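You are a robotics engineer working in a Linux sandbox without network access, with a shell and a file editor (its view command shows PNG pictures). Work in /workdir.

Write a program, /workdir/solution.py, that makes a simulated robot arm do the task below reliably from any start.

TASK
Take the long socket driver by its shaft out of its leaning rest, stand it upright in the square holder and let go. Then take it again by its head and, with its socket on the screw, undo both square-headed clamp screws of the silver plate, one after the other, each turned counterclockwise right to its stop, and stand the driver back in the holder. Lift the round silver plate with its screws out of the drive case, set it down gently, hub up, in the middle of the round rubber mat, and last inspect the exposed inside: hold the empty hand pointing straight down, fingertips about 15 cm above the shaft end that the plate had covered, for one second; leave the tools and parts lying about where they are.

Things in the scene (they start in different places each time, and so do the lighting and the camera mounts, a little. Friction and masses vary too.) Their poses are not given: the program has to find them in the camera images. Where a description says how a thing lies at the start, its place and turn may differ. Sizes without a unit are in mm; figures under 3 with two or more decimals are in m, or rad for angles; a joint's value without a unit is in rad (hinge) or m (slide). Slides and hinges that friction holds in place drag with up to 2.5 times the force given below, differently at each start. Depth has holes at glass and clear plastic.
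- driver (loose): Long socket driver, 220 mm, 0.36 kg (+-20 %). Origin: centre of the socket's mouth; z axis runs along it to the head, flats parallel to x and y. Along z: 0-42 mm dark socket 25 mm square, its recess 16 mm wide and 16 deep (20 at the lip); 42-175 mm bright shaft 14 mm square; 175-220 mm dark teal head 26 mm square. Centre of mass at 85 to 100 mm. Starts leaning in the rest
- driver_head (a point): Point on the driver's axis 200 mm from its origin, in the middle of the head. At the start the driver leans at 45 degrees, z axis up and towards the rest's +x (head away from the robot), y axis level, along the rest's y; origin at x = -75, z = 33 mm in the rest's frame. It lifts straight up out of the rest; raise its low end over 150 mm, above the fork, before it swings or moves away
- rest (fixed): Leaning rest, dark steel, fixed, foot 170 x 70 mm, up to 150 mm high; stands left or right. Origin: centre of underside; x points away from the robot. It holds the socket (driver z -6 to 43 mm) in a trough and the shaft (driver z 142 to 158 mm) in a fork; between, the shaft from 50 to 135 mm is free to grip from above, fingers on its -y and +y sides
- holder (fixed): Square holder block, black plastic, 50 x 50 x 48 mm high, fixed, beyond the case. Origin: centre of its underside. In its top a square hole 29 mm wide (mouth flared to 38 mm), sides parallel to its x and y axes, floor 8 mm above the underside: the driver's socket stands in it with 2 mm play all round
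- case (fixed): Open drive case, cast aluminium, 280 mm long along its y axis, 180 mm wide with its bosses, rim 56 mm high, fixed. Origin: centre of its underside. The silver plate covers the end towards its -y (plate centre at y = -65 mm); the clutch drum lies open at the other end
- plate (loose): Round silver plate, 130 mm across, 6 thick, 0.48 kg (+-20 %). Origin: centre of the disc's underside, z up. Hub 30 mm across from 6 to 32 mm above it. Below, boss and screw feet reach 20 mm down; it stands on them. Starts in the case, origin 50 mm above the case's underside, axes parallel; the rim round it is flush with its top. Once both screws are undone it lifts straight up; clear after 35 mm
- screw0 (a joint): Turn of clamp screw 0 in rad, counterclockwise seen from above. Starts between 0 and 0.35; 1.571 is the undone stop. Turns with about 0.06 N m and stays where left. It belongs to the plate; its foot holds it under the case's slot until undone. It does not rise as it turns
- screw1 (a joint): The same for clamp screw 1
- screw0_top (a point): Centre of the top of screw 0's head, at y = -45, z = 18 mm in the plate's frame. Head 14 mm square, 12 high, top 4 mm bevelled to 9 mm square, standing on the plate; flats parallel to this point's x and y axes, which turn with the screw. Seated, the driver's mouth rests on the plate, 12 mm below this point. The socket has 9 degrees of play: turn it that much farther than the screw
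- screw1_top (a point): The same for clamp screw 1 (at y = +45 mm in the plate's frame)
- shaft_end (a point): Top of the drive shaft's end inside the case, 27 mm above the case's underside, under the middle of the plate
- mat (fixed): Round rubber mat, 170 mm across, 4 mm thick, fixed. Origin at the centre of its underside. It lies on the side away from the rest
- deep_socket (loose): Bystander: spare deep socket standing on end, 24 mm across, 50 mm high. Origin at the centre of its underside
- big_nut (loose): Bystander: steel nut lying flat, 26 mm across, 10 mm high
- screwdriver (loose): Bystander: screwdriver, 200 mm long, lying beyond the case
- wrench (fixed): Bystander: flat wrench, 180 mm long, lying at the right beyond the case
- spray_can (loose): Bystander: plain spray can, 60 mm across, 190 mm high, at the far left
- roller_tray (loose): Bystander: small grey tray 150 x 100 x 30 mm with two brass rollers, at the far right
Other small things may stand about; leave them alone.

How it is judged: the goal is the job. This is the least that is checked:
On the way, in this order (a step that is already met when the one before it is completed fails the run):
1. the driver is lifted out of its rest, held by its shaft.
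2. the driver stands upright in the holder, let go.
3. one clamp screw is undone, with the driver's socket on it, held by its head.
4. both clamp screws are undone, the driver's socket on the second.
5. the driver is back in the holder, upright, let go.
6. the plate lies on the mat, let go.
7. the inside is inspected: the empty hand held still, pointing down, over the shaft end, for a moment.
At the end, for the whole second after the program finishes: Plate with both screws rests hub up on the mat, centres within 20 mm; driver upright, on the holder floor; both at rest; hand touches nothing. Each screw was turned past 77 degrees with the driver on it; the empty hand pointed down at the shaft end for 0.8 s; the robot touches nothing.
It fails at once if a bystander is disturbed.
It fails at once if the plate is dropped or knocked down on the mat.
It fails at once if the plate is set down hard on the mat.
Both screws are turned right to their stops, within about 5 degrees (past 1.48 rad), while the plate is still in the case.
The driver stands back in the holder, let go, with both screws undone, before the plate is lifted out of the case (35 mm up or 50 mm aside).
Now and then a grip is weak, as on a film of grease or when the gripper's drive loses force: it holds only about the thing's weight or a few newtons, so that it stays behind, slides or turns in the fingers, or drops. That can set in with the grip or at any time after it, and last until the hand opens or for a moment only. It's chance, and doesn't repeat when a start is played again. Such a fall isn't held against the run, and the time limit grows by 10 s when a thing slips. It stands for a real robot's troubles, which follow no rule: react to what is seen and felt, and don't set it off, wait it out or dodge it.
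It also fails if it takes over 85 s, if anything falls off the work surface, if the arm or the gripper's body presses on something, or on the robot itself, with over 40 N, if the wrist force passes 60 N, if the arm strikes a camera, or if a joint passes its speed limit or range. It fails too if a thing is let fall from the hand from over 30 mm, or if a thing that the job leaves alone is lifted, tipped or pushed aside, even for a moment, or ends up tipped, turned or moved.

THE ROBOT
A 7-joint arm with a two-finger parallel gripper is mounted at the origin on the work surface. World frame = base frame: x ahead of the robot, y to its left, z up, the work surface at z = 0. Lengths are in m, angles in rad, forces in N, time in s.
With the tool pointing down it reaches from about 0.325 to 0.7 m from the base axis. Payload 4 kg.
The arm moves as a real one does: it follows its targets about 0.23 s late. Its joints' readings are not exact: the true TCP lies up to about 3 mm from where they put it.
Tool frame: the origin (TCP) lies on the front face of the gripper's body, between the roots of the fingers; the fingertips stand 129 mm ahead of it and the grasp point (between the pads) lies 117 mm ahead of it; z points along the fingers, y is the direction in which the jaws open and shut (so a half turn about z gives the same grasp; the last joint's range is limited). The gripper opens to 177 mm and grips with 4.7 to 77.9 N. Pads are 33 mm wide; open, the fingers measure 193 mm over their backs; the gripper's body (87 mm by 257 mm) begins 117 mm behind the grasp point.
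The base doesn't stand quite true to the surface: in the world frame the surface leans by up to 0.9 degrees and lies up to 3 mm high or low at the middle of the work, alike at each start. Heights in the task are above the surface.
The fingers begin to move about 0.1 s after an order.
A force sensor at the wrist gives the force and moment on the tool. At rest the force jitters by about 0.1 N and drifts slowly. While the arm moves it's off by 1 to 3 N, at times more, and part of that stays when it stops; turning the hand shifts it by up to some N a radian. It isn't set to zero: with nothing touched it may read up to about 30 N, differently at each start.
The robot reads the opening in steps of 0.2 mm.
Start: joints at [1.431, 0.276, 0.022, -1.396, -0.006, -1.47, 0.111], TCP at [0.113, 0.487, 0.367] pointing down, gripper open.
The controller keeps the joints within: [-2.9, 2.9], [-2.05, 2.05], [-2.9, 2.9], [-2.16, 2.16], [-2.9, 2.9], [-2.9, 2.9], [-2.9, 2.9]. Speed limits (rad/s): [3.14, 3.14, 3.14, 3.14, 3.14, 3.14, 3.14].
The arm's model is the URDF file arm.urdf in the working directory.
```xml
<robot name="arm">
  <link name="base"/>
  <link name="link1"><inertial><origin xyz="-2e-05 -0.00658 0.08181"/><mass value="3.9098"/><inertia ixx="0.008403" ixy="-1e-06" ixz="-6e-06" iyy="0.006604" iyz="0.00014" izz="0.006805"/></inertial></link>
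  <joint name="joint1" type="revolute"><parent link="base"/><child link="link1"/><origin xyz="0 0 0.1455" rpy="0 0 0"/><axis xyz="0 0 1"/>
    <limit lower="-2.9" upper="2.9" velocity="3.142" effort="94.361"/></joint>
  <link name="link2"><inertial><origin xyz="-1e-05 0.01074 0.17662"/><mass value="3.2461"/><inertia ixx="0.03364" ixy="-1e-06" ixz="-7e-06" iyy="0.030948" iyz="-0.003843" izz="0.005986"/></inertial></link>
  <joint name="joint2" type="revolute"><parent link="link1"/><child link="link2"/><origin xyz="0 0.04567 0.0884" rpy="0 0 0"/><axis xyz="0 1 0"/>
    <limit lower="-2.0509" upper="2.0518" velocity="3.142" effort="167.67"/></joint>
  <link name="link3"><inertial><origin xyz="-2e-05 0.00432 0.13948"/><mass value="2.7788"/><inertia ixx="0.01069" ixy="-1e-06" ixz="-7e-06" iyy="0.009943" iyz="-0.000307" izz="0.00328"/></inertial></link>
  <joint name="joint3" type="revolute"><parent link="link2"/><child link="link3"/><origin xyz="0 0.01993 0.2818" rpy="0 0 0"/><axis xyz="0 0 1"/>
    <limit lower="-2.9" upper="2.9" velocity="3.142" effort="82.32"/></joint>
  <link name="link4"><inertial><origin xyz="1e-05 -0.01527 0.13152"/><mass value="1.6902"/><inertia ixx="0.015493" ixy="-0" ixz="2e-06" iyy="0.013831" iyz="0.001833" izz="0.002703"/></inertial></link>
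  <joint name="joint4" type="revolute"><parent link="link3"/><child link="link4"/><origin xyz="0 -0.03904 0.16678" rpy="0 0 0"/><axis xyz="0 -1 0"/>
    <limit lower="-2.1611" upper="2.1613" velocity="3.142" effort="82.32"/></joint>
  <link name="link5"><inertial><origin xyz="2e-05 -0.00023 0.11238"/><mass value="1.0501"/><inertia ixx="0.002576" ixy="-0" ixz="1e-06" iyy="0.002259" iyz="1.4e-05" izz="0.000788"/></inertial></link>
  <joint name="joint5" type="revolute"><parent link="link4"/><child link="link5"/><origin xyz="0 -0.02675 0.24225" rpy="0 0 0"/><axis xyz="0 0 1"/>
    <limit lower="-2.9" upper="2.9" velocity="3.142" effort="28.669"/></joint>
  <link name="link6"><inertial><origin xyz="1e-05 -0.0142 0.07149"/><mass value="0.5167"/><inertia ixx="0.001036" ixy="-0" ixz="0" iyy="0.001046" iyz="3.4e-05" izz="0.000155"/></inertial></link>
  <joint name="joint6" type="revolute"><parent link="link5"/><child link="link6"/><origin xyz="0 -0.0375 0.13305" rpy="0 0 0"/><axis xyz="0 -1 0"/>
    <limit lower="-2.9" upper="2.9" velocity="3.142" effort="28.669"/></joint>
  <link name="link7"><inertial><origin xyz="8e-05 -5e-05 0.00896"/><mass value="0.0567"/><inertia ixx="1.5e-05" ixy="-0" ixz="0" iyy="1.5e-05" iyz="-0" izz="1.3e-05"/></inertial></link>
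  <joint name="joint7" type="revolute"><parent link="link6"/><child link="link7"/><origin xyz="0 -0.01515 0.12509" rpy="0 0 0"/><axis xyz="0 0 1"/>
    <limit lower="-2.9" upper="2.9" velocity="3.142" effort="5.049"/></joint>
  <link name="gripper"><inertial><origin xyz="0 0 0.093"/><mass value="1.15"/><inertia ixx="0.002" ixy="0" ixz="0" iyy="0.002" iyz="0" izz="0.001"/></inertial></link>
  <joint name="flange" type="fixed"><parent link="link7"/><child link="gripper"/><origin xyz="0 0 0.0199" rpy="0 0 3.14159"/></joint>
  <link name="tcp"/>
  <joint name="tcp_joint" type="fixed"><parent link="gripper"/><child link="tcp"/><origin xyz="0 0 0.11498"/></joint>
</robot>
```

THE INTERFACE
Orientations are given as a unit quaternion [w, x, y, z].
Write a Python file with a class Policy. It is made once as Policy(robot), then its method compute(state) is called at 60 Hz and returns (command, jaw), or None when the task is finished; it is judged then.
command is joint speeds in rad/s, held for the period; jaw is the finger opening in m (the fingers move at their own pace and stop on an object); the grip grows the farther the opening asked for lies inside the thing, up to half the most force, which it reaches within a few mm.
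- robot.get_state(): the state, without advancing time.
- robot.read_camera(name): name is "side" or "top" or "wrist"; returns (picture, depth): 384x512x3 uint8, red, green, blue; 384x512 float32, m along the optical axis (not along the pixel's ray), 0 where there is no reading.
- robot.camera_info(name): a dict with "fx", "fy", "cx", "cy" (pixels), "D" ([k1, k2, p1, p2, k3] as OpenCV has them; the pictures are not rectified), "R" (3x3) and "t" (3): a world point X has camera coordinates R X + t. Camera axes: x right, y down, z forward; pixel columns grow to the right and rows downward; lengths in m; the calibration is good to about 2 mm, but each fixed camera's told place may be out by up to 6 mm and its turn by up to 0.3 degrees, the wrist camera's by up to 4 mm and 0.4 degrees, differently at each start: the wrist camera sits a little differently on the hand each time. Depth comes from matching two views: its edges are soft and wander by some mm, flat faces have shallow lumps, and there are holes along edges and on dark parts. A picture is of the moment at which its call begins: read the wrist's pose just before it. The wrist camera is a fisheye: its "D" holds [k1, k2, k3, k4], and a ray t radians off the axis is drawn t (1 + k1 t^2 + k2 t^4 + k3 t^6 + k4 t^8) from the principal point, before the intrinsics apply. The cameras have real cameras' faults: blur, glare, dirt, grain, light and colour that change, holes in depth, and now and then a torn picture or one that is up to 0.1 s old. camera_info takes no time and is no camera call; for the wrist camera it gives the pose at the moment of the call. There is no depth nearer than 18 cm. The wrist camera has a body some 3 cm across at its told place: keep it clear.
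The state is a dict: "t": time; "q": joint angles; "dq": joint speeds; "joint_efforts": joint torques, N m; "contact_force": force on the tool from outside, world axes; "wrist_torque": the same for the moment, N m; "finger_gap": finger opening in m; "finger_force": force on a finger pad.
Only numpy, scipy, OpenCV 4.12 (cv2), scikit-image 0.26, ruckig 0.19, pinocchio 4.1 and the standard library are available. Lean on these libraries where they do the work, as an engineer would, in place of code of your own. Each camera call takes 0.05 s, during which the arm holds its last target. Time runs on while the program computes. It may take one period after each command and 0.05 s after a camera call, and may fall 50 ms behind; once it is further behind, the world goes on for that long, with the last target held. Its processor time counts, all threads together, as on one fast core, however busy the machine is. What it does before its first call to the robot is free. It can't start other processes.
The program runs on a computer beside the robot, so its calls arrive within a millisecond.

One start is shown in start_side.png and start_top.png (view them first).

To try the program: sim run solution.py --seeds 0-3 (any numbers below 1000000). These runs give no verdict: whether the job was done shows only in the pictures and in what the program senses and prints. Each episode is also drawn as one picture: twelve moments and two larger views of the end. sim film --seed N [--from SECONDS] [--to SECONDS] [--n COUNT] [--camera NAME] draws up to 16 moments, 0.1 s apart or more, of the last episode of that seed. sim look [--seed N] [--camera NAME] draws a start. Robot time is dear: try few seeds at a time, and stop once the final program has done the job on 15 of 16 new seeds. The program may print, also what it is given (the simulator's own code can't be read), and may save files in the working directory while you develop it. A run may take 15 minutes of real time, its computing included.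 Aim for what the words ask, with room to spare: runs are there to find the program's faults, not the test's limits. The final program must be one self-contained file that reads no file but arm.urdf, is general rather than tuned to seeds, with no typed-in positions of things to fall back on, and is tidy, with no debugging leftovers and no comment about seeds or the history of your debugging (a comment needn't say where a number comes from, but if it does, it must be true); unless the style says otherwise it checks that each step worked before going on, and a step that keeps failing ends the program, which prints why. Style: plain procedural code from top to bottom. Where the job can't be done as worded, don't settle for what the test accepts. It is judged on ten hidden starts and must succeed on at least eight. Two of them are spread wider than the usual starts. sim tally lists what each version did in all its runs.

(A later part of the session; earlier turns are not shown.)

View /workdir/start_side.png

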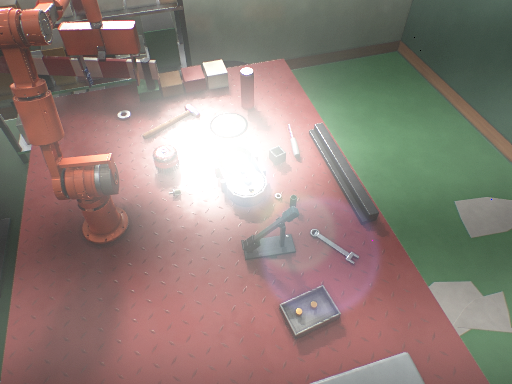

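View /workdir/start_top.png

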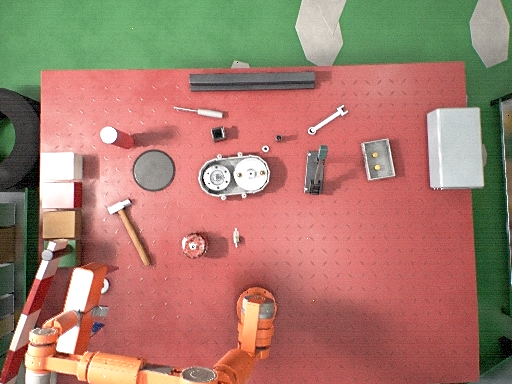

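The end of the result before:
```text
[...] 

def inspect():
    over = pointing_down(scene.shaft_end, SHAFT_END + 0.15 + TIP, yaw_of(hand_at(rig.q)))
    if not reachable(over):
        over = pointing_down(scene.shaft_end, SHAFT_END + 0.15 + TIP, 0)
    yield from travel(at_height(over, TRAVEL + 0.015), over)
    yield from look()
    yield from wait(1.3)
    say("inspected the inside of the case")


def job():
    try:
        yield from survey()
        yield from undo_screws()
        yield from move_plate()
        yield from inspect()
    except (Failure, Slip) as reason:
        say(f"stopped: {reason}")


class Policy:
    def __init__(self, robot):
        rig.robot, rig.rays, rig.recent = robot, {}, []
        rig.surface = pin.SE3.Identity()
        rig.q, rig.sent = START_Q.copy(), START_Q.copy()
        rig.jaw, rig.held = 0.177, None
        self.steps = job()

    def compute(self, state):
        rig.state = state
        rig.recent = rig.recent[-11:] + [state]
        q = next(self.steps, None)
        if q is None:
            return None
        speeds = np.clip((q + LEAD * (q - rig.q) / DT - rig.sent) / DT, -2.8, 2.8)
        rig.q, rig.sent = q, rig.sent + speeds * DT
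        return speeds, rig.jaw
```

```bash
cd /workdir && echo '{"closeup":1,"drops":[]}' > dev/inject.json && sed -n 1,470p solution.py
```

```bash
cd /workdir && sed -n 471,930p solution.py
```

```bash
cd /workdir && sed -n 931,1400p solution.py
```

```text
"""Undo the clamp screws of a drive case with a socket driver and lift its plate out.

The top camera gives rough places and the wrist camera's depth exact ones. Poses are in a frame
that lies in the work surface; a hand pose has its origin at the grasp point. Every function that
takes time is a generator that yields one joint target per control period.
"""
import itertools
import os
from types import SimpleNamespace

import cv2
import numpy as np
import pinocchio as pin
from scipy import ndimage, optimize
from scipy.interpolate import CubicSpline

cv2.setNumThreads(1)

# The robot
DT = 1 / 60
LEAD = 0.14                     # s by which the targets run ahead, against the arm's lag
START_Q = np.array([1.431, 0.276, 0.022, -1.396, -0.006, -1.47, 0.111])
Q_LIMIT = np.array([2.9, 2.05, 2.9, 2.16, 2.9, 2.9, 2.9])
JOINT_SPEED = 2.2
GRASP = pin.SE3(np.eye(3), np.array([0, 0, 0.117]))
TIP = 0.012                     # fingertips beyond the grasp point
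TIP_OUTLINE = 0.0057            # where their outline ends in a depth picture, whose edges are worn
FIRM_GRIP = 35.0                # N on a pad
HAND_BOXES = [((-0.044, -0.129, -0.24), (0.044, 0.129, -0.117)),    # gripper's body
              ((0.0, -0.025, -0.24), (0.11, 0.025, -0.185)),        # camera
              ((-0.065, -0.065, -0.45), (0.065, 0.065, -0.24)),     # wrist
              ((-0.017, -0.042, -0.117), (0.017, 0.042, -0.04))]    # fingers' roots
FINGERTIP_BOX = ((-0.017, -0.026, -0.04), (0.017, 0.026, TIP))
TRAVEL = 0.25                   # hand height that clears everything but a standing driver
LOW_TRAVEL = 0.17               # hand height at which a driver held by its shaft clears the holder
LOOKOUT = 0.31                  # hand height that clears a driver standing on the plate

# The parts
DRIVER_BOXES = [(0.0125, 0.0, 0.042), (0.007, 0.042, 0.175), (0.013, 0.175, 0.220)]  # half width, from, to
DRIVER_LENGTH, SHAFT_WIDTH, HEAD_WIDTH, HUB_WIDTH = 0.220, 0.014, 0.026, 0.030
SHAFT_GRIP, HEAD_GRIP = 0.097, 0.194
SHAFT_OPENING = 0.036
REST_MOUTH, REST_TOP = 0.033, 0.150     # heights of the socket's mouth in the rest, and of its fork
HOLDER_TOP, HOLDER_FLOOR = 0.048, 0.008
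PLATE_TOP, SCREW_TOP, HUB_TOP = 0.056, 0.068, 0.082
PLATE_TOP_ON_MAT = 0.030
SCREW_RADIUS = 0.045
LOADED_PLAY = np.radians(15)    # the socket's 9 degrees of play, and the give of socket and pads
PRESS = 19.0                    # N on the plate while a screw is turned
MAT_RADIUS = 0.085
SHAFT_END = 0.027
CARRY = 0.105                   # height of the socket's mouth over the case

# The map of the work area
CELL = 0.004
MAP_XY = np.mgrid[0.15:0.9:CELL, -0.64:0.64:CELL].transpose(1, 2, 0)

URDF = os.path.join(os.path.dirname(os.path.abspath(__file__)), "arm.urdf")
MODEL = pin.buildModelFromUrdf(URDF if os.path.exists(URDF) else "arm.urdf")
DATA = MODEL.createData()
TCP = MODEL.getFrameId("tcp")

rig = SimpleNamespace()         # the robot, its latest state and its calibration
scene = SimpleNamespace()       # where the things were found, and how far the job has got


class Failure(Exception):
    """The job cannot go on."""


class Slip(Exception):
    """The thing is not in the hand as it should be: it has to be found or measured again."""


def say(text):
    print(f"{rig.state['t']:5.1f} s  {text}")


# ================================================================ geometry
def shift(x=0.0, y=0.0, z=0.0):
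    return pin.SE3(np.eye(3), np.array([x, y, z], float))


def turn(x=0.0, y=0.0, z=0.0):
    return pin.SE3(pin.exp3(np.array([x, y, z], float)), np.zeros(3))


def upright(xy, z, yaw):
    return shift(*xy, z) * turn(z=yaw)


def pointing_down(xy, z, yaw):
    return upright(xy, z, yaw) * turn(x=np.pi)


def pointing_along(origin, axis):
    """The pose at origin whose z runs along axis and whose y is level."""
    return shift(*origin) * turn(z=np.arctan2(axis[1], axis[0])) * turn(y=np.arccos(np.clip(axis[2], -1, 1)))


def at_height(pose, z):
    return shift(z=z - pose.translation[2]) * pose


def apply(pose, points):
    return np.asarray(points) @ pose.rotation.T + pose.translation


def yaw_of(pose):
    return np.arctan2(pose.rotation[1, 0], pose.rotation[0, 0])


def bearing(xy):
    return np.arctan2(xy[1], xy[0])


def drawn_in(xy, farthest):
    """A place on the same bearing from which the wrist camera overlooks xy, with the hand up high."""
    return xy * np.clip(length(xy) - 0.04, 0.4, farthest) / length(xy)


def nearest_alike(angle, wanted, period=np.pi / 2):
    """The angle nearest to wanted that differs from angle by whole periods."""
    return wanted + (angle - wanted + period / 2) % period - period / 2


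def length(vectors):
    return np.linalg.norm(vectors, axis=-1)


def hand_at(q):
    pin.framesForwardKinematics(MODEL, DATA, q)
    return rig.surface.actInv(DATA.oMf[TCP] * GRASP)


def hand_now():
    return hand_at(rig.state["q"])


def hand_for(thing):
    """The hand pose that brings the held thing to a pose."""
    return thing * scene.in_hand.inverse()


def joints_for(hand, q):
    """Joint angles near q for a hand pose, joint 3 left as it is; None if there are none."""
    goal = rig.surface * hand * GRASP.inverse()
    q = q.copy()
    for _ in range(40):
        jac = pin.computeFrameJacobian(MODEL, DATA, q, TCP, pin.LOCAL_WORLD_ALIGNED)
        tcp = pin.updateFramePlacement(MODEL, DATA, TCP)
        error = np.r_[goal.translation - tcp.translation, pin.log3(goal.rotation @ tcp.rotation.T)]
        if np.abs(error).max() < 1e-6:
            return q if np.all(np.abs(q) < Q_LIMIT - 0.03) else None
        jac[:, 2] = 0
        change = jac.T @ np.linalg.solve(jac @ jac.T + 1e-6 * np.eye(6), error)
        q += change / max(1, np.abs(change).max() / 0.3)
    return None


def easy_joints(hand):
    """Joint angles for a pose with elbow and wrist well off their limits; None if there are none."""
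    base = bearing(hand.translation)
    yaw = bearing(hand.rotation[:, 1]) + np.pi / 2
    q = joints_for(hand, np.r_[base, START_Q[1:6], nearest_alike(base - yaw, 0, 2 * np.pi)])
    if q is not None and -2.11 < q[3] < -0.4 and q[5] < -0.3 and np.abs(q).max() < 2.75:
        return q
    return None


def reachable(*hands):
    return all(easy_joints(hand) is not None for hand in hands)


def clearance(hand, obstacles, boxes=HAND_BOXES):
    """Least distance of the hand from obstacle points as it comes straight down to a pose."""
    least = np.inf
    for above in (0, 0.03, 0.07):
        local = apply((shift(z=above) * hand).inverse(), obstacles)
        for low, high in boxes:
            least = min(least, length(local - np.clip(local, low, high)).min(initial=np.inf))
    return least


# ================================================================ motion
def step(q):
    """Take one period to go to q, and notice if the held thing has left the fingers."""
    if q is None:
        raise Failure("the hand is at the end of its reach")
    yield q
    if rig.held and rig.state["finger_gap"] < rig.held - 0.005:
        rig.held = None
        raise Slip("it slid out of the fingers")


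def wait(seconds):
    for _ in range(round(seconds / DT)):
        yield from step(rig.q)


def force(samples=3):
    return np.mean([state["contact_force"] for state in rig.recent[-samples:]], axis=0)


def twist_torque():
    """Torque with which the last joint turns the hand counterclockwise, its own friction included."""
    return -np.mean([state["joint_efforts"][6] for state in rig.recent[-3:]])


def grip_is_weak():
    return max(state["finger_force"] for state in rig.recent[-3:]) < FIRM_GRIP


def ease(u):
    u = np.clip(u, 0, 1)
    return u ** 3 * (10 - 15 * u + 6 * u * u)


def plan_leg(q, goal, pace):
    """Joint path, and its time, along a straight line; high up the joints may go their own way."""
    start = hand_at(q)
    way, spin = goal.translation - start.translation, pin.log3(goal.rotation @ start.rotation.T)
    shares = np.linspace(0, 1, 13)
    path = [q]
    for share in shares[1:]:
        if path[-1] is not None:
            between = pin.SE3(pin.exp3(share * spin) @ start.rotation, start.translation + share * way)
            path.append(joints_for(between, path[-1]))
    easy = easy_joints(goal)
    if easy is not None and min(start.translation[2], goal.translation[2]) > 0.2:
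        if path[-1] is None or np.abs(path[-1] - easy).max() > 0.1:
            path = np.linspace(q, easy, len(shares))
    if path[-1] is None:
        raise Failure(f"the hand cannot reach {goal.translation.round(3)}")
    spline = CubicSpline(shares, np.array(path) - q)
    fastest = np.abs(spline(ease(shares), 1) * (30 * (shares * (1 - shares)) ** 2)[:, None]).max()
    return spline, max((0.25 + 1.6 * length(way) ** 0.6) / pace, (0.25 + 0.6 * length(spin) ** 0.8) / max(pace, 0.85),
                       fastest / JOINT_SPEED)


def plan(poses, pace):
    """Joint targets, one per period, through poses, with the corners rounded."""
    q, legs, end, previous = rig.q, [], 0.0, 0.0
    for pose in poses:
        spline, span = plan_leg(q, pose, pace)
        begin = end - 0.4 * min(span, previous)
        legs.append((spline, begin, span))
        q, end, previous = q + spline(1), begin + span, span
    times = np.arange(DT, end + DT, DT)
    return rig.q + sum(spline(ease((times - begin) / span)) for spline, begin, span in legs)


def move(*poses, pace=1.0, limit=25.0, stop=lambda: False):
    """Move the hand through poses; False if limit newtons, or stop, ended the move early."""
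    tare = force()
    for q in plan(poses, pace):
        yield from step(q)
        if length(force() - tare) > limit or stop():
            rig.q = rig.state["q"]
            return False
    return True


def travel(*poses, pace=1.0):
    """Move through poses that should be free; back off upwards if they are not."""
    if not (yield from move(*poses, pace=pace)):
        yield from move(shift(z=0.03) * hand_at(rig.q), limit=np.inf)
        raise Slip("the hand or its load met something on the way")


def set_jaw(opening):
    """Open or shut the fingers and wait until they stand still."""
    rig.held, rig.jaw = None, opening
    yield from wait(0.3)
    for _ in range(60):
        if abs(rig.recent[-1]["finger_gap"] - rig.recent[-4]["finger_gap"]) < 0.0005:
            break
        yield from step(rig.q)


def grip(width):
    yield from set_jaw(0)
    if not width - 0.003 < rig.state["finger_gap"] < 1.45 * width:
        raise Slip("the fingers did not close on it")
    rig.held = width


def lift(height, pace):
    """Lift the held thing straight up; put it back if it sticks, or the grip weakens at the start."""
    start = hand_at(rig.q)

    def fails_early():
        return grip_is_weak() and hand_now().translation[2] < start.translation[2] + 0.03

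    if not (yield from move(shift(z=height) * start, pace=pace, limit=22, stop=fails_early)):
        reason = "the grip is weak" if grip_is_weak() else "it sticks"
        yield from wait(0.1)
        yield from move(start, limit=12 if grip_is_weak() else 40)
        rig.held = None
        raise Slip(reason)


def lower_until_contact(depth, speed, give):
    """Lower the hand by at most depth, giving way sideways; True if its load then stands on something."""
    tare = rig.free_force = force(6)
    hand = hand_at(rig.q)
    floor, rate = hand.translation[2] - depth, 0.0
    while hand.translation[2] > floor:
        felt = force() - tare
        if felt[2] > 7 or length(felt) > 20:
            rig.q = joints_for(at_height(hand, hand_now().translation[2]), rig.q)
            yield from wait(0.1)
            return True
        side = felt[:2] * max(0, 1 - 2.0 / (length(felt[:2]) + 1e-9))
        rate = min(rate + 0.25 * DT, speed if hand.translation[2] > floor + 0.014 else min(speed, 0.018))
        hand = shift(*(give * side * DT), -rate * DT) * hand
        yield from step(joints_for(hand, rig.q))
    return False


def highest(hand, height):
    """A hand pose raised as near to height as the arm can reach."""
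    raised = (at_height(hand, z) for z in np.arange(height, hand.translation[2], -0.01))
    return next((pose for pose in raised if reachable(pose)), hand)


def back_away(height):
    """The route that draws the open fingers back and then rises towards height."""
    clear = hand_at(rig.q) * shift(z=-0.05)
    if joints_for(clear, rig.q) is None:
        clear = hand_at(rig.q)
    return [clear, highest(clear, height)] if clear.translation[2] < height - 0.005 else [clear]


# ================================================================ cameras
def intrinsics(info):
    return np.array([[info["fx"], 0, info["cx"]], [0, info["fy"], info["cy"]], [0, 0, 1]])


def pixel_rays(info):
    rows, columns = np.mgrid[:384, :512]
    pixels = np.dstack([columns, rows]).reshape(-1, 1, 2).astype(float)
    undistort = cv2.fisheye.undistortPoints if len(info["D"]) == 4 else cv2.undistortPoints
    flat = undistort(pixels, intrinsics(info), np.asarray(info["D"], float))
    return np.dstack([flat.reshape(384, 512, 2), np.ones((384, 512))])


def told_pose(info):
    return pin.SE3(np.asarray(info["R"]), np.asarray(info["t"])).inverse()


def photograph(name, count=2):
    """The mean of a few pictures of a camera, with the arm at rest."""
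    state, info = rig.robot.get_state(), rig.robot.camera_info(name)
    pictures, depths = zip(*(rig.robot.read_camera(name) for _ in range(count)))
    if name not in rig.rays:
        rig.rays[name] = pixel_rays(info)
    depths = np.array(depths)
    seen = depths > 0
    depth = (depths.sum(0) / np.maximum(seen.sum(0), 1)).astype(np.float32)
    depth[np.any(seen & (np.abs(depths - depth) > 0.015), axis=0)] = 0
    return SimpleNamespace(name=name, info=info, q=state["q"], gap=state["finger_gap"], depth=depth,
                           picture=np.mean(pictures, axis=0, dtype=np.float32))


def look(count=2):
    """Let the arm settle, then photograph with the wrist camera."""
    yield from wait(0.15)
    for _ in range(30):
        if np.abs(rig.state["dq"]).max() < 0.02:
            break
        yield from step(rig.q)
    return photograph("wrist", count)


def camera_pose(view):
    if view.name == "wrist":
        return hand_at(view.q) * rig.mount
    return rig.surface.actInv(told_pose(view.info))


def point_image(view):
    return apply(camera_pose(view), rig.rays[view.name] * view.depth[..., None])


def points_of(view):
    return point_image(view)[view.depth > 0]


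def scene_points(view, steepest=np.inf):
    """The points of a wrist view in the work area, without the fingers and edges deeper than steepest."""
    window = np.ones((3, 3), np.uint8)
    relief = cv2.dilate(view.depth, window) - cv2.erode(np.where(view.depth > 0, view.depth, 9), window)
    keep, finger_end = (view.depth > 0) & (relief < steepest), TIP + 0.002
    if np.isfinite(steepest):
        keep, finger_end = keep & (cv2.blur(keep.astype(np.float32), (3, 3)) > 0.6), TIP + 0.018
    points = point_image(view)[keep]
    points = points[(length(points[:, :2]) > 0.25) & (points[:, 2] > -0.02)]
    x, y, z = apply(hand_at(view.q).inverse(), points).T
    return points[~((abs(x) < 0.06) & (z < finger_end) & (abs(y) > view.gap / 2 - 0.002) & (abs(y) < 0.14))]


def sample(view, image, points, interpolation=cv2.INTER_LINEAR):
    """An image's values where a two-dimensional array of points appears in it."""
    local = apply(camera_pose(view).inverse(), points)
    flat = local[..., :2] / np.maximum(local[..., 2:], 1e-3)
    radius = length(flat) + 1e-12
    d = view.info["D"]
    if len(d) == 4:
        angle = np.arctan(radius)
        scale = angle / radius * np.polyval([d[3], d[2], d[1], d[0], 1], angle ** 2)
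    else:
        scale = np.polyval([d[4], d[1], d[0], 1], np.minimum(radius, 1) ** 2)
    matrix = intrinsics(view.info)
    pixels = (flat * scale[..., None] * matrix.diagonal()[:2] + matrix[:2, 2]).astype(np.float32)
    return cv2.remap(image, pixels[..., 0], pixels[..., 1], interpolation, borderMode=cv2.BORDER_REPLICATE)


def level_plane(xy, z):
    return np.dstack([xy, np.full(xy.shape[:2], z)])


def fill_holes(image, holes):
    nearest = ndimage.distance_transform_edt(holes, return_distances=False, return_indices=True)
    return image[tuple(nearest)]


def height_image(view):
    return fill_holes(point_image(view)[..., 2].astype(np.float32), view.depth == 0)


def fit_plane(points, centre, bands):
    """Slopes, and height at centre, of the plane that most points lie in, and the share that do."""
    basis = np.c_[points[:, :2] - centre, np.ones(len(points))]
    plane = np.array([0, 0, np.median(points[:, 2])])
    for band in bands:
        keep = np.abs(basis @ plane - points[:, 2]) < band
        plane = np.linalg.lstsq(basis[keep], points[keep, 2], rcond=None)[0]
    return plane, keep.mean()


def fit_surface(points, centre, radius):
    points = points[(np.abs(points[:, 2]) < 0.03) & (length(points[:, :2] - centre) < radius)][::5]
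    if len(points) < 200:
        raise Failure("the work surface is not seen")
    return fit_plane(points, centre, (0.012, 0.006, 0.004, 0.003))[0]


def plane_pose(plane, centre):
    slope = length(plane[:2]) + 1e-12
    return shift(*centre, plane[2]) * turn(*np.array([plane[1], -plane[0]]) * np.arctan(slope) / slope)


# ================================================================ the map
def cells_of(points):
    cells = np.round((points[:, :2] - MAP_XY[0, 0]) / CELL).astype(int)
    return tuple(np.clip(cells, 0, np.array(MAP_XY.shape[:2]) - 1).T)


def height_map(points, fill=True):
    inside = np.all((points[:, :2] >= MAP_XY[0, 0]) & (points[:, :2] <= MAP_XY[-1, -1]), axis=1)
    points = points[inside & (points[:, 2] < 0.24)]
    heights = np.full(MAP_XY.shape[:2], -1, np.float32)
    np.maximum.at(heights, cells_of(points), points[:, 2].astype(np.float32))
    return np.maximum(fill_holes(heights, heights == -1) if fill else heights, -0.005)


def add_to_map(view):
    scene.heights = np.maximum(scene.heights, height_map(scene_points(view, 0.02), fill=False))
```

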